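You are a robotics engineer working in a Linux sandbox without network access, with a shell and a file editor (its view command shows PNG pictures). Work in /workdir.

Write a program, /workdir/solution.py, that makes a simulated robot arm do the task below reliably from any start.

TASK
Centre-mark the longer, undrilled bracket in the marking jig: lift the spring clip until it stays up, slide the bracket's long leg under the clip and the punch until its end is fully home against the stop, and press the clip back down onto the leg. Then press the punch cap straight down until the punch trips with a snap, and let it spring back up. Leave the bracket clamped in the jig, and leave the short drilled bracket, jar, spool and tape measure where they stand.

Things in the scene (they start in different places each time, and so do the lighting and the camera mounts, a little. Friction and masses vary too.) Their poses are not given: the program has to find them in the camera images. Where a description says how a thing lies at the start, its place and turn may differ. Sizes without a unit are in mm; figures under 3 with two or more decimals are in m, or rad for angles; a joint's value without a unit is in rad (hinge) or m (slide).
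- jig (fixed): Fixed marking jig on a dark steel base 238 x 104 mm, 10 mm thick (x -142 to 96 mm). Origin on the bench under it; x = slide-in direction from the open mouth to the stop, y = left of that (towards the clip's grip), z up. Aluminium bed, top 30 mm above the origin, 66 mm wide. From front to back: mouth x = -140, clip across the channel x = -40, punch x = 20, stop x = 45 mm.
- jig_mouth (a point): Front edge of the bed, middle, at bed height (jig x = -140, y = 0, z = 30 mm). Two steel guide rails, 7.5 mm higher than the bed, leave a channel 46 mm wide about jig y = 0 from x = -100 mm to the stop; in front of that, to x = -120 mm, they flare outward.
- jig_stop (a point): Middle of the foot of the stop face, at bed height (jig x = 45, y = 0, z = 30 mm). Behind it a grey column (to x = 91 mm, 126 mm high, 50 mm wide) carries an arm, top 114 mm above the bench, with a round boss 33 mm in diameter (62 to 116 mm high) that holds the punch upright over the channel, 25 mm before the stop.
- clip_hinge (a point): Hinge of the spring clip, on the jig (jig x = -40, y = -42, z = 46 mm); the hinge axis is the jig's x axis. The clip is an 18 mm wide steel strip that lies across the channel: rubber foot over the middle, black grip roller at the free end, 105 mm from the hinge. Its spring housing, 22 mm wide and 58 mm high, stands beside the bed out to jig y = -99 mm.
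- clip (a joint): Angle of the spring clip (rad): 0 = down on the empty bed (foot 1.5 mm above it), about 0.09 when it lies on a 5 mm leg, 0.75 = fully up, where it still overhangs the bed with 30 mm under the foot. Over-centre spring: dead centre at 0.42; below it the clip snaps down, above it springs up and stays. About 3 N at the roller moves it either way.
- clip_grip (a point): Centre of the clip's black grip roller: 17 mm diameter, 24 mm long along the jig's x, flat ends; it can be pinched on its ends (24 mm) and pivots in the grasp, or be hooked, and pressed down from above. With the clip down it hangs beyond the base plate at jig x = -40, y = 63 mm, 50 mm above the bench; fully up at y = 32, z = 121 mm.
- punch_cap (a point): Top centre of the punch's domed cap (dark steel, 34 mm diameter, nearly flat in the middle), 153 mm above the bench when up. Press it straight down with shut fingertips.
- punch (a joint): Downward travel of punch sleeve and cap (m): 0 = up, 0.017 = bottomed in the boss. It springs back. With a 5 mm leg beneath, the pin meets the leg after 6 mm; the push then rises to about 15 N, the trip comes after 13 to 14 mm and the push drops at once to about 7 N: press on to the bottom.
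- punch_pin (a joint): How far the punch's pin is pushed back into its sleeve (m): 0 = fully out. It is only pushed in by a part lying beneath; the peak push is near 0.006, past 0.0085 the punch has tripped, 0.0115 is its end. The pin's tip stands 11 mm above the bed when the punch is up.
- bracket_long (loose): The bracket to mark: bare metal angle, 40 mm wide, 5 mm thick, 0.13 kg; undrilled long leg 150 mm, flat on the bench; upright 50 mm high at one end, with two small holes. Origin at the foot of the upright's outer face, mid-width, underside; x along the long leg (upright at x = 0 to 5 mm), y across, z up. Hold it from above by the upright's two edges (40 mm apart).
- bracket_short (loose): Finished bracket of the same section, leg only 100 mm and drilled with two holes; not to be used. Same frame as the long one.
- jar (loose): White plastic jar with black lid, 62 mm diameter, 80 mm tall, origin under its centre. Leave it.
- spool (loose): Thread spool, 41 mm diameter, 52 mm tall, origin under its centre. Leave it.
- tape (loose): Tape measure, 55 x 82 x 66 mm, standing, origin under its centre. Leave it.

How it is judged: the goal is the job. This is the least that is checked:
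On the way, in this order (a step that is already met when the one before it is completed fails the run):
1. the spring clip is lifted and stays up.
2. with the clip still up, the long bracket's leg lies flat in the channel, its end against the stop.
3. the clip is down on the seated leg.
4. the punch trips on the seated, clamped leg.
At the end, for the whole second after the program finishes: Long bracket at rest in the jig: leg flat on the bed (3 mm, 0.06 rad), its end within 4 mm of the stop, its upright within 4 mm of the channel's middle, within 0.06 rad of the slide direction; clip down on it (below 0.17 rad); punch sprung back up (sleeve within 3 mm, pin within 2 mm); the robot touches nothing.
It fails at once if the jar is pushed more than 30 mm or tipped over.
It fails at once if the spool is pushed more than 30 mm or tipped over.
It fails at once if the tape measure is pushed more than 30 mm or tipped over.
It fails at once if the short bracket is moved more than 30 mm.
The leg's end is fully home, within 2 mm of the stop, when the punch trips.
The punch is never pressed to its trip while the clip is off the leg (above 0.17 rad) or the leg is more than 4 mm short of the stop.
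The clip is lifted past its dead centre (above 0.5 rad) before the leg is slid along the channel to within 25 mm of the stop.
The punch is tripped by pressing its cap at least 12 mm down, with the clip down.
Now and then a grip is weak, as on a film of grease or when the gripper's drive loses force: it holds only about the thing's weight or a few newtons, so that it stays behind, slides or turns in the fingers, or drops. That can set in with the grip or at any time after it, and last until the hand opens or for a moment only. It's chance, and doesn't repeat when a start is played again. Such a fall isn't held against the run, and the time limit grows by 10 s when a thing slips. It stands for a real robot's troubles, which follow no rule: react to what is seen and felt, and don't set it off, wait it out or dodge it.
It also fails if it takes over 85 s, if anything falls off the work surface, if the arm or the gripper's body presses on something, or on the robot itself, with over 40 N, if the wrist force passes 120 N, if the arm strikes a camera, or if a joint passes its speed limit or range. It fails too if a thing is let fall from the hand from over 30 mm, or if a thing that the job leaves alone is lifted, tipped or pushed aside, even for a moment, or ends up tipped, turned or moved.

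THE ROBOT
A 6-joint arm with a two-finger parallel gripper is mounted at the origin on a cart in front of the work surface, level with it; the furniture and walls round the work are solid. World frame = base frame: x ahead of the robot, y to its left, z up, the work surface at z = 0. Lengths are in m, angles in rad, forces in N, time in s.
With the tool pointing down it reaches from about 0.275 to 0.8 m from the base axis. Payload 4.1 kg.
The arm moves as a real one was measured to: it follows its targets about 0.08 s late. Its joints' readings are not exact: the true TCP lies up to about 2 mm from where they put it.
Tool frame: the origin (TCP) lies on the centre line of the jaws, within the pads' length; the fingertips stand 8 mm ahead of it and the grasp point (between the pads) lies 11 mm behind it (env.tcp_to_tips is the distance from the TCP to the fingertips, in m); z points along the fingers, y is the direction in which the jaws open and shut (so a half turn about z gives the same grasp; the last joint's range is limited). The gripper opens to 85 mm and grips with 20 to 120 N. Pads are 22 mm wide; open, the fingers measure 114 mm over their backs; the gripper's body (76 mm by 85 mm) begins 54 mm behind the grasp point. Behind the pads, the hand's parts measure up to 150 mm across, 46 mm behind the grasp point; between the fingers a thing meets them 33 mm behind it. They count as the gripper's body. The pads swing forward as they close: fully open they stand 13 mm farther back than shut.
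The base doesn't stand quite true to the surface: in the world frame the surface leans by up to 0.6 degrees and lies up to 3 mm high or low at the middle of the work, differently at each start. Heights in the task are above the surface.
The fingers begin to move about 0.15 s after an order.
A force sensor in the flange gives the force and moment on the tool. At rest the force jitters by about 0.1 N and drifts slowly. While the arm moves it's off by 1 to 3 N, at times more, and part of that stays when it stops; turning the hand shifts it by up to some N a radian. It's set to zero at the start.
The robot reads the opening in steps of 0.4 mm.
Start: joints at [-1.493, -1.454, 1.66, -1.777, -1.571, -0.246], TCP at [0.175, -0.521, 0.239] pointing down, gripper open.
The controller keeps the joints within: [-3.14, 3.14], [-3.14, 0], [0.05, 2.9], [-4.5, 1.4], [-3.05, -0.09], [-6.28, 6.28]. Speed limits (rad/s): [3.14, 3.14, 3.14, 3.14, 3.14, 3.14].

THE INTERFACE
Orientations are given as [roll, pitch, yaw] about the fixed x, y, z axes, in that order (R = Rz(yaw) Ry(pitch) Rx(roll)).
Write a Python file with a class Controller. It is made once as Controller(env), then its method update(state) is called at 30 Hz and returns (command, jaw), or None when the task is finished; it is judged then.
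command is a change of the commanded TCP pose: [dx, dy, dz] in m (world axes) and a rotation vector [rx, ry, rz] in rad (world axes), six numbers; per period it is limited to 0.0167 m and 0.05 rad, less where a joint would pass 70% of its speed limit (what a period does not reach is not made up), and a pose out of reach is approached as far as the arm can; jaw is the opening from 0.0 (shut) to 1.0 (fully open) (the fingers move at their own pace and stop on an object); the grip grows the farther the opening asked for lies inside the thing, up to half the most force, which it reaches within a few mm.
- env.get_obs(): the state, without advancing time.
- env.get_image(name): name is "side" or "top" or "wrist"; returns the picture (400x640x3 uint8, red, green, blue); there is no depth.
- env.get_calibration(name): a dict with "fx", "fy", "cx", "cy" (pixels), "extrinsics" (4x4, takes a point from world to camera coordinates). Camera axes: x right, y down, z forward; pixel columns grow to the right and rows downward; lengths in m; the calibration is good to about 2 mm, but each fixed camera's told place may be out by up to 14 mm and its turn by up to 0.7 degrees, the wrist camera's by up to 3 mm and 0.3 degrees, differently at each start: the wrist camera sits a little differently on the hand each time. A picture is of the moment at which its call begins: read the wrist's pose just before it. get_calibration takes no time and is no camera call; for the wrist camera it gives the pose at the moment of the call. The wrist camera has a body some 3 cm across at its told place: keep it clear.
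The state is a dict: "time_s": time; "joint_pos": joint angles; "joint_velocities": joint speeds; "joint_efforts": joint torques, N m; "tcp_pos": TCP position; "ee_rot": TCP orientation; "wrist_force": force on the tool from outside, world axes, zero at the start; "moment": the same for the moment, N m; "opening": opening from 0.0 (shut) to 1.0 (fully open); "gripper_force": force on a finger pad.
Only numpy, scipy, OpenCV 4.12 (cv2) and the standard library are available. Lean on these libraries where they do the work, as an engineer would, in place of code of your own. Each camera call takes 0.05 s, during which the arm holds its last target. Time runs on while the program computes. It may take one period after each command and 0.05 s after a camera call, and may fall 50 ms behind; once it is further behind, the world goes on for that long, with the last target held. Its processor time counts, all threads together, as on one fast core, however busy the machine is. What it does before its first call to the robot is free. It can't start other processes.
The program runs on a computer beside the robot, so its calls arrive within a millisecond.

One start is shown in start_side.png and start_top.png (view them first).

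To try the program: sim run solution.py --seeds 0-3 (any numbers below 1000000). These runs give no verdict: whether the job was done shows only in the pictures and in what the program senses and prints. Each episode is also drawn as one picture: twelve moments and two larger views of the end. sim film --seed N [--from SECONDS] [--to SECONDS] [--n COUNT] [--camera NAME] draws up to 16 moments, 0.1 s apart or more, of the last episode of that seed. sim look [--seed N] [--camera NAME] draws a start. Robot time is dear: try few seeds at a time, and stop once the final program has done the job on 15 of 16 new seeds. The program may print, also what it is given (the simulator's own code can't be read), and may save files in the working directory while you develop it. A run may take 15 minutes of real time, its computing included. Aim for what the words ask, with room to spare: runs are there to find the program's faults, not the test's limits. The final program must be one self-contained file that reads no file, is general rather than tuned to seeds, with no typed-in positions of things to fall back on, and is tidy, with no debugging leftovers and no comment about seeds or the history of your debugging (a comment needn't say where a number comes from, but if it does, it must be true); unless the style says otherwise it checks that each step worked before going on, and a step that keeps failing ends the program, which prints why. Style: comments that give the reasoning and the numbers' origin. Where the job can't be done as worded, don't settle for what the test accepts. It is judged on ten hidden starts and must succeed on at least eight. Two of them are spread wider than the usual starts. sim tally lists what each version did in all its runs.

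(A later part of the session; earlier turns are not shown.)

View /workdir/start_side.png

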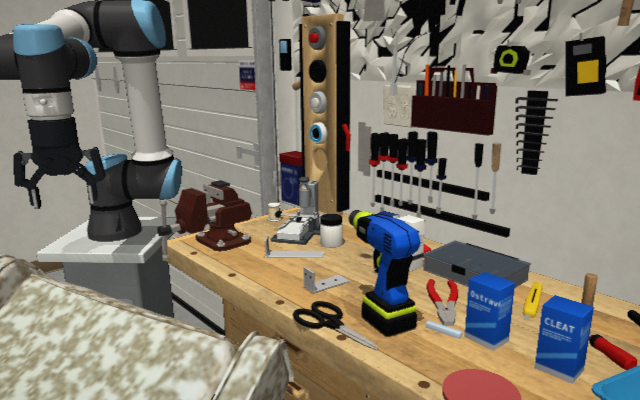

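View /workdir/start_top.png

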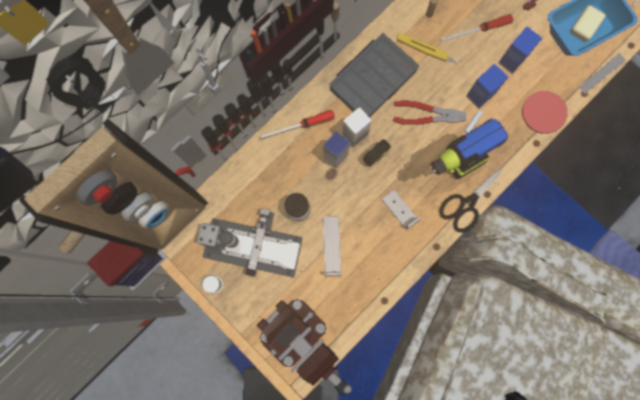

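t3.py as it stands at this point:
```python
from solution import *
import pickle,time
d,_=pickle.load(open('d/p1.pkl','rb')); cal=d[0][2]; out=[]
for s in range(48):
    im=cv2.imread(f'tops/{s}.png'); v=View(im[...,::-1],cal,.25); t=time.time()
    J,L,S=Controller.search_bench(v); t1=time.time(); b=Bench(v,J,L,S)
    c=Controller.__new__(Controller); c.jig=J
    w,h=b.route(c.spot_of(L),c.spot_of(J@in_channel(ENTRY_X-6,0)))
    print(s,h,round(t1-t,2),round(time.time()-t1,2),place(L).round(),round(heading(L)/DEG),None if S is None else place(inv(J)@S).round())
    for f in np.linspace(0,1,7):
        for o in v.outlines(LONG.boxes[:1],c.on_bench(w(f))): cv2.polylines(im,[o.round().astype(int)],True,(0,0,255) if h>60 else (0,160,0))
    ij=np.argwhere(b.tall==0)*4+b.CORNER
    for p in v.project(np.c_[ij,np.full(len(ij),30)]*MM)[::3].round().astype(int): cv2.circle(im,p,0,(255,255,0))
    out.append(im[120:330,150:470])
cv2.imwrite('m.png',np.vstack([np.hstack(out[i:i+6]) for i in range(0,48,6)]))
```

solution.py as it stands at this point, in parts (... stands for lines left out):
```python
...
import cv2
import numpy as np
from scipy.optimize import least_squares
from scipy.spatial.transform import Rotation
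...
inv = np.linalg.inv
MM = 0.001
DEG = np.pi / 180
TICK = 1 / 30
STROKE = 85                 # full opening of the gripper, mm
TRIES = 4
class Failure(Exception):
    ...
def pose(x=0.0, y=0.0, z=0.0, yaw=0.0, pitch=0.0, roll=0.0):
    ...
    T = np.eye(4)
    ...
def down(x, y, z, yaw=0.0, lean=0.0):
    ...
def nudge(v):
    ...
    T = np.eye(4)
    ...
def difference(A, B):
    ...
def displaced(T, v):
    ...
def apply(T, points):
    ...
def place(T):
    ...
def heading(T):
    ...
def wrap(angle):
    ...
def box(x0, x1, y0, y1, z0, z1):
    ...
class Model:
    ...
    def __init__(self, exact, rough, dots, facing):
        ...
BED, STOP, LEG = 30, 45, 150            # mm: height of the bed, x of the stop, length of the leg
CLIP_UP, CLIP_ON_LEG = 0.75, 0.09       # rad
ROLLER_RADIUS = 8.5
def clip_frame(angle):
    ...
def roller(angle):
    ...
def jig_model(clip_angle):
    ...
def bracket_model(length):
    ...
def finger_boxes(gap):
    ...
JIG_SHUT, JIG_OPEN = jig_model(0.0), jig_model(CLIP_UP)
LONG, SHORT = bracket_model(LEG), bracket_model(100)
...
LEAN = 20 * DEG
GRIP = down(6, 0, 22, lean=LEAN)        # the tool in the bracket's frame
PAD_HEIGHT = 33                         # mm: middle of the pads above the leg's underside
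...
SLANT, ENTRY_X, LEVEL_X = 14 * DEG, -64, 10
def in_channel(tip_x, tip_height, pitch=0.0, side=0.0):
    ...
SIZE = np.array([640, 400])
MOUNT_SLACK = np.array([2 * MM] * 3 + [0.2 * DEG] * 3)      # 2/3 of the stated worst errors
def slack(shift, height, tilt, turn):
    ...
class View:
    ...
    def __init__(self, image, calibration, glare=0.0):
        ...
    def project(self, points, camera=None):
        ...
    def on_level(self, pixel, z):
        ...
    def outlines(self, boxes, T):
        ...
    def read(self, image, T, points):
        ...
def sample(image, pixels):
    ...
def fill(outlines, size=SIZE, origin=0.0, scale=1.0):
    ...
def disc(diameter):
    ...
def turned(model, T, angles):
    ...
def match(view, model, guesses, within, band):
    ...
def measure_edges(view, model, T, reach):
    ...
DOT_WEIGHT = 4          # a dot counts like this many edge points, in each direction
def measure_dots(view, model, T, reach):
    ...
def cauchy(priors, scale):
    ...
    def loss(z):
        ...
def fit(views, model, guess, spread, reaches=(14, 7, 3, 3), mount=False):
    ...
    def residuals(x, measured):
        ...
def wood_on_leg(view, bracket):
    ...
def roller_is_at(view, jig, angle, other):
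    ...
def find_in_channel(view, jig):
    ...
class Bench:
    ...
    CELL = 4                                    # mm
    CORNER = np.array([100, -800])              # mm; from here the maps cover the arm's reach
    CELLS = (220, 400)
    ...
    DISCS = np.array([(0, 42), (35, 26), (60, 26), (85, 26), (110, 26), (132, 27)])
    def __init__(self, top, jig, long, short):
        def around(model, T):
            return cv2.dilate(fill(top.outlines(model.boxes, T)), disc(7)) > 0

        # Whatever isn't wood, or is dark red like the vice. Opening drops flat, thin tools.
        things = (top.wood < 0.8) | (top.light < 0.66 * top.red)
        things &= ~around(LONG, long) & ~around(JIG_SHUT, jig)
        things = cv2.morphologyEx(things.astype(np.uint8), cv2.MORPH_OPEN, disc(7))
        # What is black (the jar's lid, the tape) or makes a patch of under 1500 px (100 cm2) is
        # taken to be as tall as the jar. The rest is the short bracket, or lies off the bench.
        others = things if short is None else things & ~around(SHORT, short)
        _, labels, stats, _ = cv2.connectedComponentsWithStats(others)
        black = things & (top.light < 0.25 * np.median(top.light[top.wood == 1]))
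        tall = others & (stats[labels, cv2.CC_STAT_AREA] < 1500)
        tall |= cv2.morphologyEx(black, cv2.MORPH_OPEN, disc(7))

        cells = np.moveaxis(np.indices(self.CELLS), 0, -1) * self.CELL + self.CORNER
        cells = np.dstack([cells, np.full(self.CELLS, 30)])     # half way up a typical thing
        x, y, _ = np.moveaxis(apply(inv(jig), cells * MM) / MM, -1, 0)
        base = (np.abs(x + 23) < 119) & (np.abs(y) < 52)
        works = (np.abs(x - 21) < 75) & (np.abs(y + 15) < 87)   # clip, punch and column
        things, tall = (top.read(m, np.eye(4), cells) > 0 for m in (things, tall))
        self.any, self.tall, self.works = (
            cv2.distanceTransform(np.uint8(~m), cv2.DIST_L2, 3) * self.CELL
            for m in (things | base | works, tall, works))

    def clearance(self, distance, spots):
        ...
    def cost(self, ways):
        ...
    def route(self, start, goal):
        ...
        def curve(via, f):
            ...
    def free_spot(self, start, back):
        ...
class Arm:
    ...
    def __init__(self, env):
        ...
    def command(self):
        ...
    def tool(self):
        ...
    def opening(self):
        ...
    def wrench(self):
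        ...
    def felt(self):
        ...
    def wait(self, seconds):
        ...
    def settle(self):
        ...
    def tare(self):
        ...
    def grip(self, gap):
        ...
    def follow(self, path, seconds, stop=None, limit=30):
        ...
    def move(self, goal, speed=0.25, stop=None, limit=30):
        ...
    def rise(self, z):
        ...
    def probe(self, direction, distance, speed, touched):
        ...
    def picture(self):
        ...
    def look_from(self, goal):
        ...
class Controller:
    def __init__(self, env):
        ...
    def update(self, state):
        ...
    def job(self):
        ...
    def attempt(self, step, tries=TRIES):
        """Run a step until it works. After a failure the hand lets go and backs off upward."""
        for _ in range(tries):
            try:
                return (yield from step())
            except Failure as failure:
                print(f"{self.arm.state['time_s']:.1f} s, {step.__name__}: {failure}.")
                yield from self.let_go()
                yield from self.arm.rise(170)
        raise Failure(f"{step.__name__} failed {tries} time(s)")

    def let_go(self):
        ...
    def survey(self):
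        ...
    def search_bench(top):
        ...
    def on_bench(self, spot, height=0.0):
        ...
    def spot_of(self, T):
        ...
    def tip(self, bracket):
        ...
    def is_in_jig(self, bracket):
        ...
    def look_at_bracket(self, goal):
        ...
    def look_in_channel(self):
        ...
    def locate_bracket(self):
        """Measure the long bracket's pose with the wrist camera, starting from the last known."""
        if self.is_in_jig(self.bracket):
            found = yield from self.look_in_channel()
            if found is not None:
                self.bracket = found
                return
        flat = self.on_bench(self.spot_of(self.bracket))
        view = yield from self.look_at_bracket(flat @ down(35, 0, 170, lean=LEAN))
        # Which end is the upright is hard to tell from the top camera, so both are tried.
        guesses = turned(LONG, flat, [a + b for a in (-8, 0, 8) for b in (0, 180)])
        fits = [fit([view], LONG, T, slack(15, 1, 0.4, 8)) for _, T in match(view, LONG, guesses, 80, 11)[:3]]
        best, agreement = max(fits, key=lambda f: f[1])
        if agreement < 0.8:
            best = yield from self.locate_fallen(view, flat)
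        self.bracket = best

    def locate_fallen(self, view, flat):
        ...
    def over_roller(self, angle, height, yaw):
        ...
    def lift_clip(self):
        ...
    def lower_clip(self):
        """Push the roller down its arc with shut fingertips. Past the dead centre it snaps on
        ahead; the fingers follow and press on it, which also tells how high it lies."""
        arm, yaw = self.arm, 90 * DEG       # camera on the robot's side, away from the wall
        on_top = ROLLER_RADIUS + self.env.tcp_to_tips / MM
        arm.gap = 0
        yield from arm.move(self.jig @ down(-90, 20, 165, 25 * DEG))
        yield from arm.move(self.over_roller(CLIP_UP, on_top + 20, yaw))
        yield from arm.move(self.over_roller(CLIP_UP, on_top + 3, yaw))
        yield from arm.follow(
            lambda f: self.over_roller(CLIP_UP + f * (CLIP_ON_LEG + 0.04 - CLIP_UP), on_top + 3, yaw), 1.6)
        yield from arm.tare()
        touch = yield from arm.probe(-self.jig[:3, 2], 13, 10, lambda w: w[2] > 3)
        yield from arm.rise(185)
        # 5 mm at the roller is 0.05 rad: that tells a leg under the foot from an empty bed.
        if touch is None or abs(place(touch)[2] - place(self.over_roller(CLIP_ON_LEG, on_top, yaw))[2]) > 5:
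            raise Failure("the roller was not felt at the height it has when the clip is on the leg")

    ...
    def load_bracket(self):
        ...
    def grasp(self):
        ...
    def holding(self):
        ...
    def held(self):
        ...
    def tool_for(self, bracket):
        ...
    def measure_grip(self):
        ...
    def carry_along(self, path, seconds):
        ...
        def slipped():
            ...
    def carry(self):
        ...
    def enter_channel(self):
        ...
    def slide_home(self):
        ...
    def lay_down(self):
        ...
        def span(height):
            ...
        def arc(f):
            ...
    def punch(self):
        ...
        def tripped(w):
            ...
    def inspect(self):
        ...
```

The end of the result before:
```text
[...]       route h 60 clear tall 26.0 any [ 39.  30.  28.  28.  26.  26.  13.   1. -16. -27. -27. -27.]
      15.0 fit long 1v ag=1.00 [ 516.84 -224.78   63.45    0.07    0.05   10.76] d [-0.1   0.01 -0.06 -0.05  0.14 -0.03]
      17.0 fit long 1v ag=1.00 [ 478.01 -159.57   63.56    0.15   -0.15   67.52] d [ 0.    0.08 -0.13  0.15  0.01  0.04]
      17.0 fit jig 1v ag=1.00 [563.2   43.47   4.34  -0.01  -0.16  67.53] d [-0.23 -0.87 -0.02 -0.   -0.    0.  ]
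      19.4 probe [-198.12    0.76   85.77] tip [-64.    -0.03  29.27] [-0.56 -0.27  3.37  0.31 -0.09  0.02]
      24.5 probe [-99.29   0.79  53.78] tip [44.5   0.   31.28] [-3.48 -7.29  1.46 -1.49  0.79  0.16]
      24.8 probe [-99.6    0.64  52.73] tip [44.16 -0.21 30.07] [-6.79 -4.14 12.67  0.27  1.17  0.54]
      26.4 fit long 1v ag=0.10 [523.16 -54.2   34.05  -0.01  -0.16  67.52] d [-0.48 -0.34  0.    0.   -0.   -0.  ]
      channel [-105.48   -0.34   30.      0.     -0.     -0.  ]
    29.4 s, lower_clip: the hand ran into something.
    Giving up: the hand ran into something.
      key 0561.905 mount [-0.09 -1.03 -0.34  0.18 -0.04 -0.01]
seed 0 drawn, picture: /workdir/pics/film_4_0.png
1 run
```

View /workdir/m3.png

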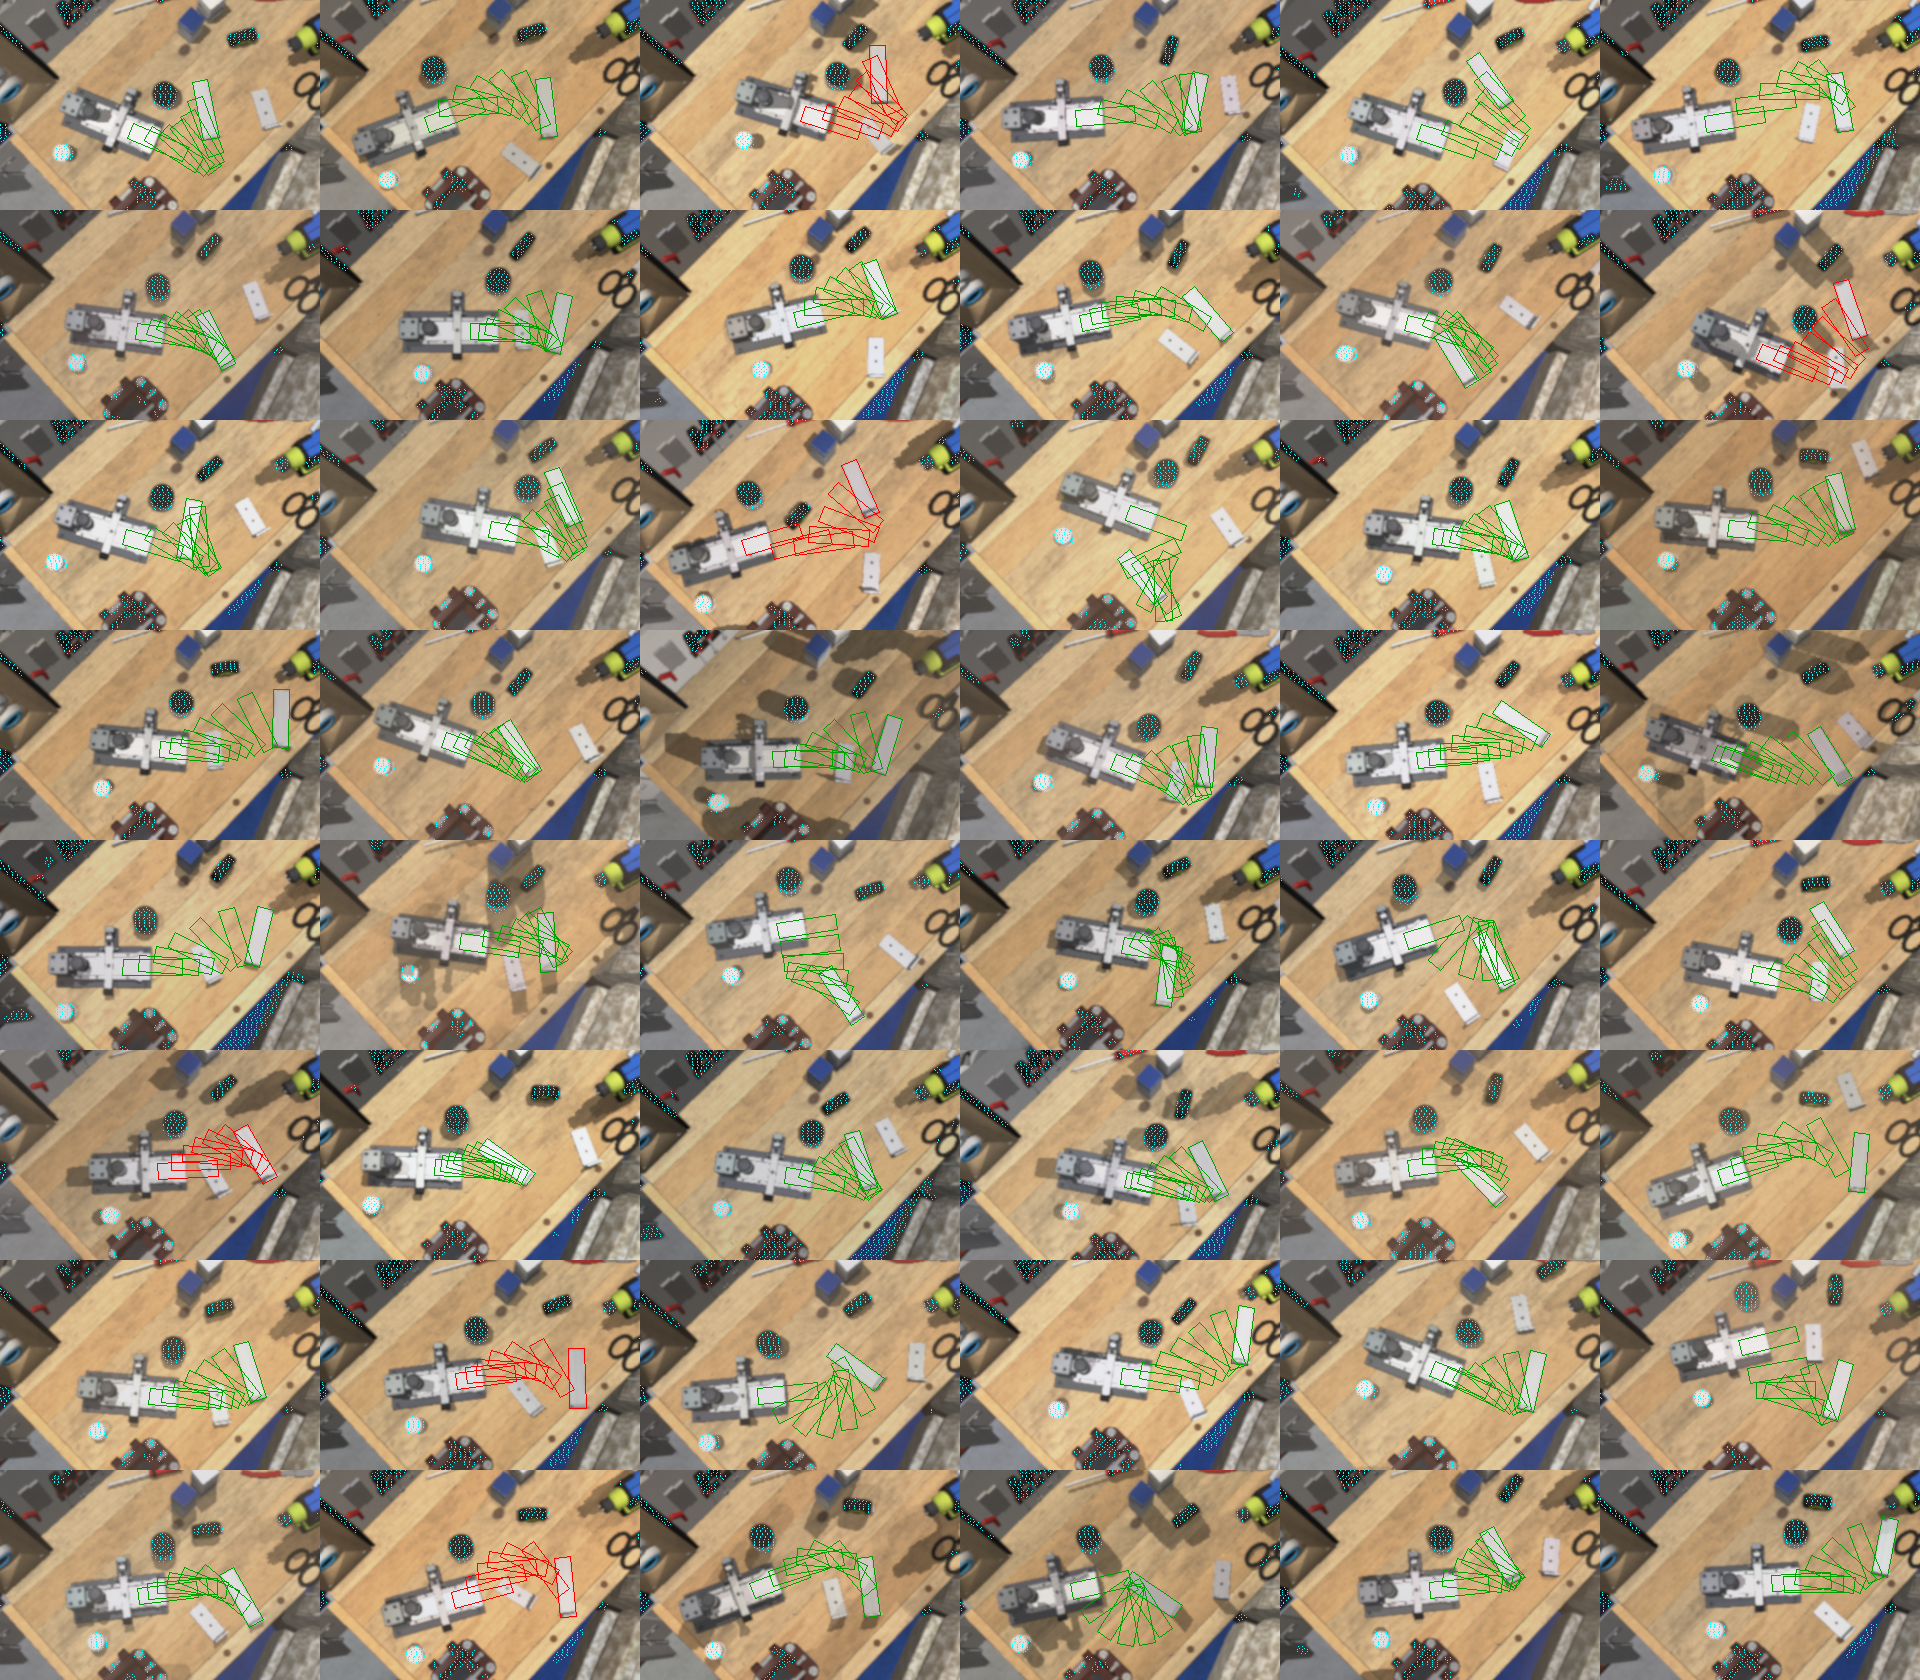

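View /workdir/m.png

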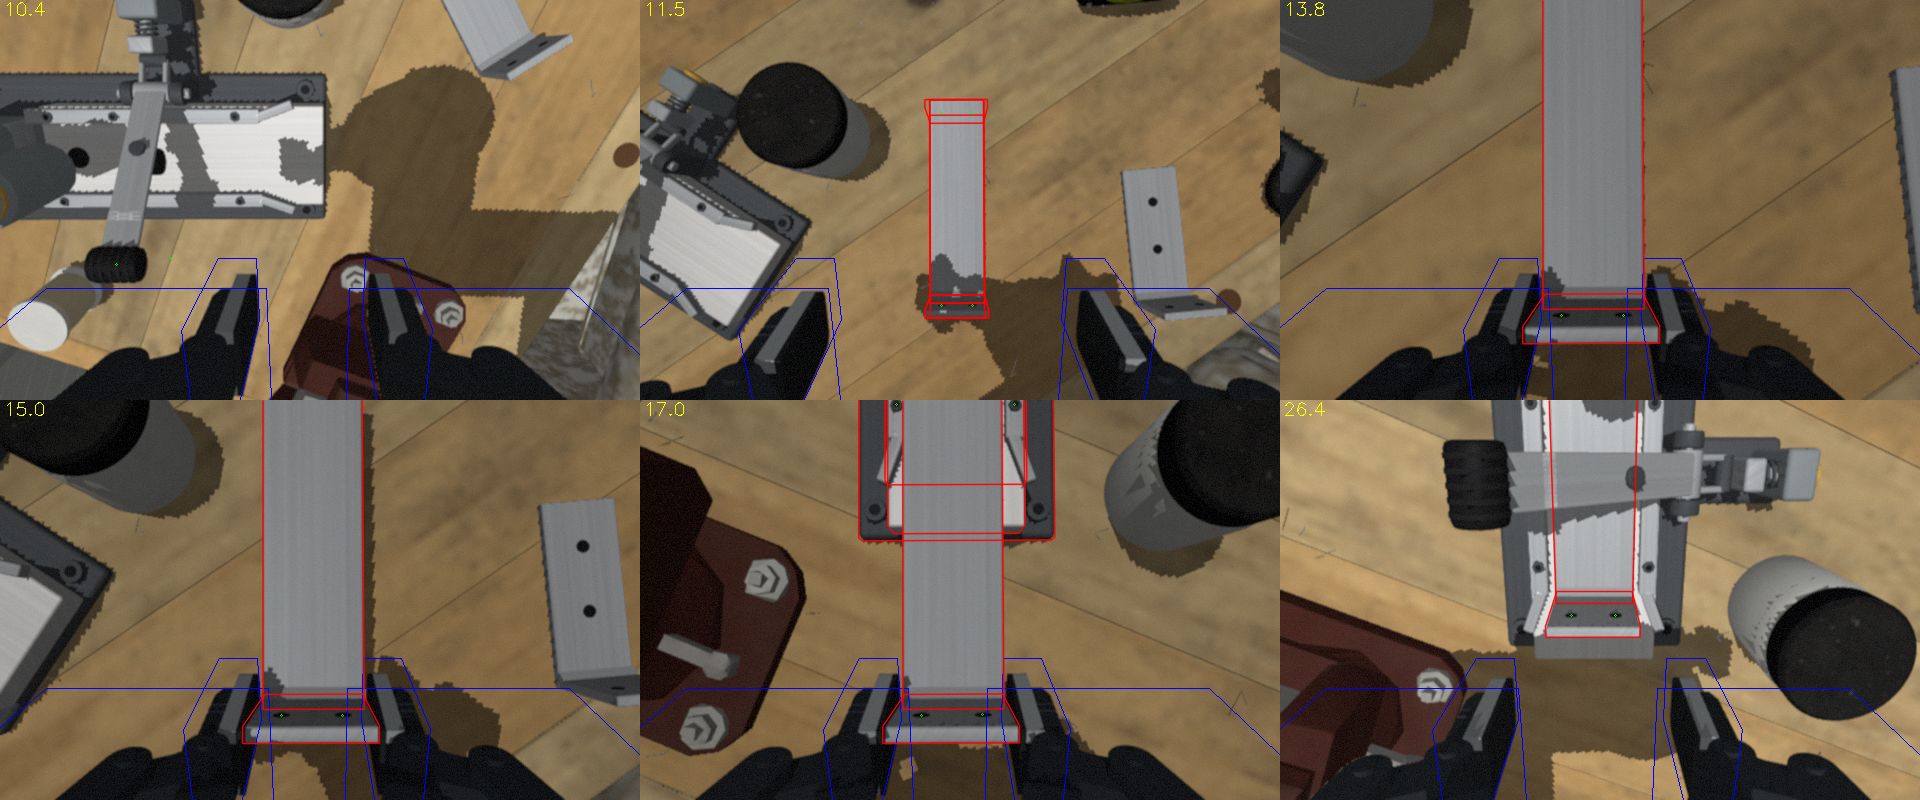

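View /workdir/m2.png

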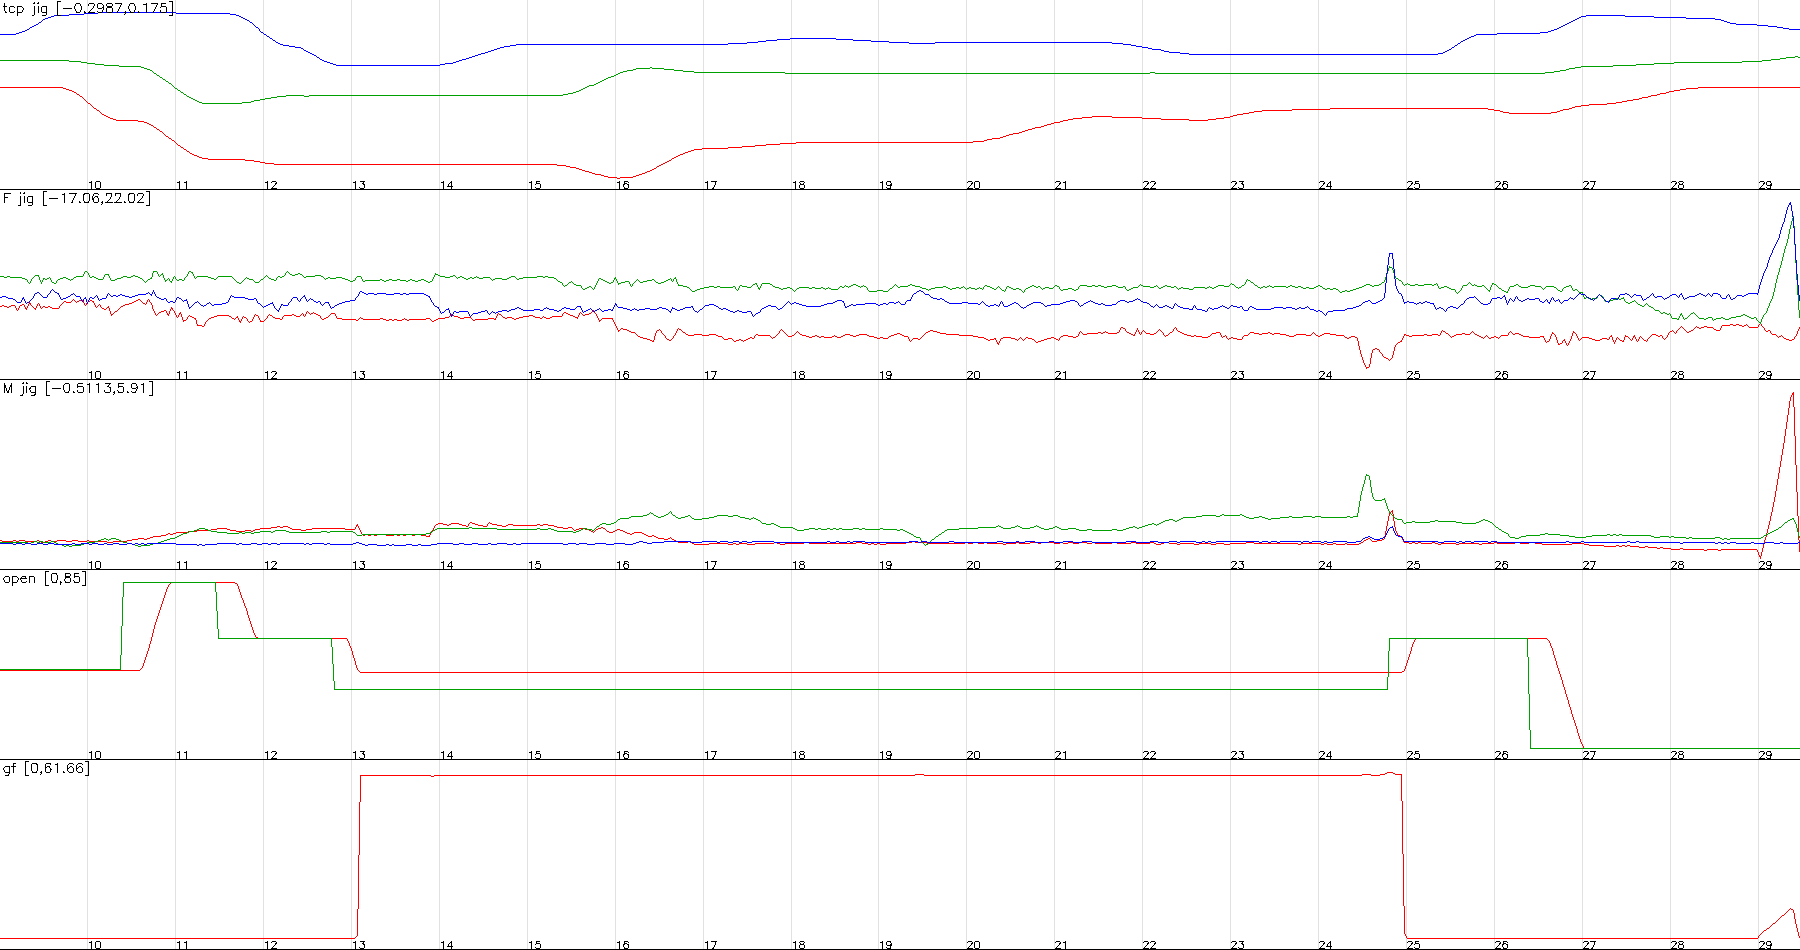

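```bash
cd /workdir; python3 - <<'E'
s=open('solution.py').read()
a=s.index("        # What is black (the jar's lid"); b=s.index("        cells = np.moveaxis(np.indices")
s=s[:a]+'''        # All of it that stands on the bench (the hull of the largest patch of wood) is taken to
        # be as tall as the jar, except the short bracket.
        wood = cv2.morphologyEx(1 - things, cv2.MORPH_OPEN, disc(7))
        patches, _ = cv2.findContours(wood, cv2.RETR_EXTERNAL, cv2.CHAIN_APPROX_SIMPLE)
        tall = things & fill([cv2.convexHull(max(patches, key=cv2.contourArea))[:, 0]])
        if short is not None:
            tall &= ~around(SHORT, short)
        tall = cv2.morphologyEx(tall, cv2.MORPH_OPEN, disc(7))

'''+s[b:]
s=s.replace('''        yield from arm.move(self.over_roller(CLIP_UP, on_top + 20, yaw))
        yield from arm.move(self.over_roller(CLIP_UP, on_top + 3, yaw))
        yield from arm.follow(
            lambda f: self.over_roller(CLIP_UP + f * (CLIP_ON_LEG + 0.04 - CLIP_UP), on_top + 3, yaw), 1.6)
''','''
        def pressing(f, above=3):
            # The raised strip stands at 45 degrees, where a fingertip that grips the roller or
            # lags behind it wedges against the hinge. So the 22 mm wide tips slide outward over
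            # the roller, 11 mm by the dead centre, and their friction helps it along.
            angle = CLIP_UP + f * (CLIP_ON_LEG + 0.04 - CLIP_UP)
            lead = np.interp(angle, [CLIP_ON_LEG, 0.42, CLIP_UP], [0, 5, -6])
            return self.jig @ down(*(roller(angle) + [0, lead, on_top + above]), yaw)

        yield from arm.move(pressing(0, above=20))
        yield from arm.move(pressing(0))
        yield from arm.follow(pressing, 1.6)
''')
s=s.replace('''                yield from self.let_go()
''','''                yield from self.arm.wait(0.2)
                yield from self.let_go()
''')
s=s.replace("flat @ down(35, 0, 170, lean=LEAN)","flat @ down(12, 0, 170, lean=LEAN)")
open('solution.py','w').write(s)
E
python3 t3.py | awk '$2>60'; cp m.png m3.png; cat solution.py dbg.py > dev.py; sim run dev.py --seeds 7; ls -t d | head -1
```

View /workdir/m3.png

```text
14 94 0.49 0.02 [ 632. -277.    0.] 22 [-341.  199.    0.]
seed 7: ran (40.61 s, 0.36 s of it while the program computed)
  peaks (forces smoothed over 0.04 s; joint_speed as a share of its limit): {'wrist_N': 17.85, 'joint_speed': 0.41}
  printed:
      0.0 fit jig 1v ag=1.00 [542.59 -36.89  -0.     0.    -0.    89.58] d [-4.19 -0.07 -0.    0.   -0.   -0.42]
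      0.0 fit long 1v ag=1.00 [ 488.07 -311.66    0.      0.     -0.    -13.33] d [ 0.76  2.81  0.    0.   -0.   -1.33]
      0.0 fit short 1v ag=1.00 [ 495.52 -239.54    0.      0.     -0.      3.84] d [-1.6   0.35  0.    0.   -0.   -2.16]
      2.8 fit jig 1v ag=0.93 [540.08 -35.25   1.83  -0.1   -0.49  89.06] d [-0.05 -0.67  1.83 -0.1  -0.49 -0.52]
      4.8 fit jig 2v ag=0.91 [539.54 -36.59   1.74  -0.06  -0.37  89.08] d [-1.35  0.52 -0.08  0.04  0.13  0.02]
      roller [23, 90]
      11.1 fit long 1v ag=1.00 [ 482.86 -311.77    0.52    0.38   -0.19  -14.04] d [-0.52  0.6   0.6   0.   -0.21 -0.71]
      11.1 fit long 1v ag=0.78 [ 614.37 -344.64    0.18   -0.37   -0.09  165.96] d [-2.91  1.08  0.32  0.   -0.06 -0.71]
      11.1 fit long 1v ag=1.00 [ 482.86 -311.75    0.52    0.38   -0.19  -14.05] d [ 1.61 -9.7   0.6   0.01 -0.21  7.28]
      13.4 fit long 1v ag=1.00 [ 483.09 -311.9     0.87    0.36   -0.26  -13.94] d [ 0.09  0.01  0.14  0.   -0.04  0.1 ]
      route h 60 clear tall 20.0 any [  6.   2.   2.   2. -11. -26. -26. -26. -27. -27. -27. -42.]
      14.6 fit long 1v ag=1.00 [ 482.71 -312.11   59.72    0.32    0.18  -13.95] d [-0.14 -0.01 -0.03 -0.05  0.15 -0.01]
      17.7 fit long 1v ag=0.69 [ 535.78 -257.16   60.06   -0.05   -0.34   89.05] d [-0.06  0.06 -0.14 -0.    0.03 -0.  ]
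      17.7 fit jig 1v ag=1.00 [539.93 -35.51   1.73  -0.06  -0.37  89.07] d [ 1.08 -0.38 -0.01  0.   -0.   -0.  ]
      20.1 probe [-198.31   -0.07   85.86] tip [-63.97   0.02  29.67] [-0.34 -0.26  3.13  0.32  0.    0.01]
      25.2 probe [-99.59  -0.08  53.51] tip [44.33  0.   31.31] [-0.39 -7.92  1.85 -1.71  0.17  0.07]
      25.3 probe [-99.86  -0.1   53.17] tip [44.04 -0.07 30.83] [-0.45 -1.96  9.3   0.27  0.24  0.15]
      27.0 fit long 1v ag=0.10 [ 538.42 -141.71   31.05   -0.06   -0.37   89.07] d [-0.02 -0.24  0.    0.   -0.   -0.01]
      channel [-106.02   -0.24   30.      0.     -0.     -0.01]
      32.0 probe [-40.02  62.19  75.36] tip [-40.3  189.72   5.09] [-5.12  1.06 10.25  0.27  1.31  0.01]
      34.8 probe [ 20.    -0.04 158.44] tip [ 19.71 127.49  88.15] [-1.12  0.7   2.45  0.06  0.23 -0.01]
      36.1 probe [ 19.97  -0.22 147.6 ] tip [ 19.63 127.21  77.12] [-4.82  1.25  8.41  0.21  1.13 -0.  ]
      36.9 probe [ 19.94  -0.28 144.13] tip [ 19.57 127.1   73.56] [-8.58  1.9  16.75  0.38  2.29  0.02]
      38.1 probe [ 20.    -0.09 158.79] tip [ 19.71 127.42  88.46] [-0.31  0.23  2.01  0.06  0.14  0.01]
      roller [13, 86]
    Done: the bracket is marked and left clamped in the jig.
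      key 0561.905 mount [ 0.7  -0.48 -0.18  0.14 -0.03 -0.02]
seed 7 drawn, picture: /workdir/pics/film_5_7.png
1 run
r_0561.905.pkl
```

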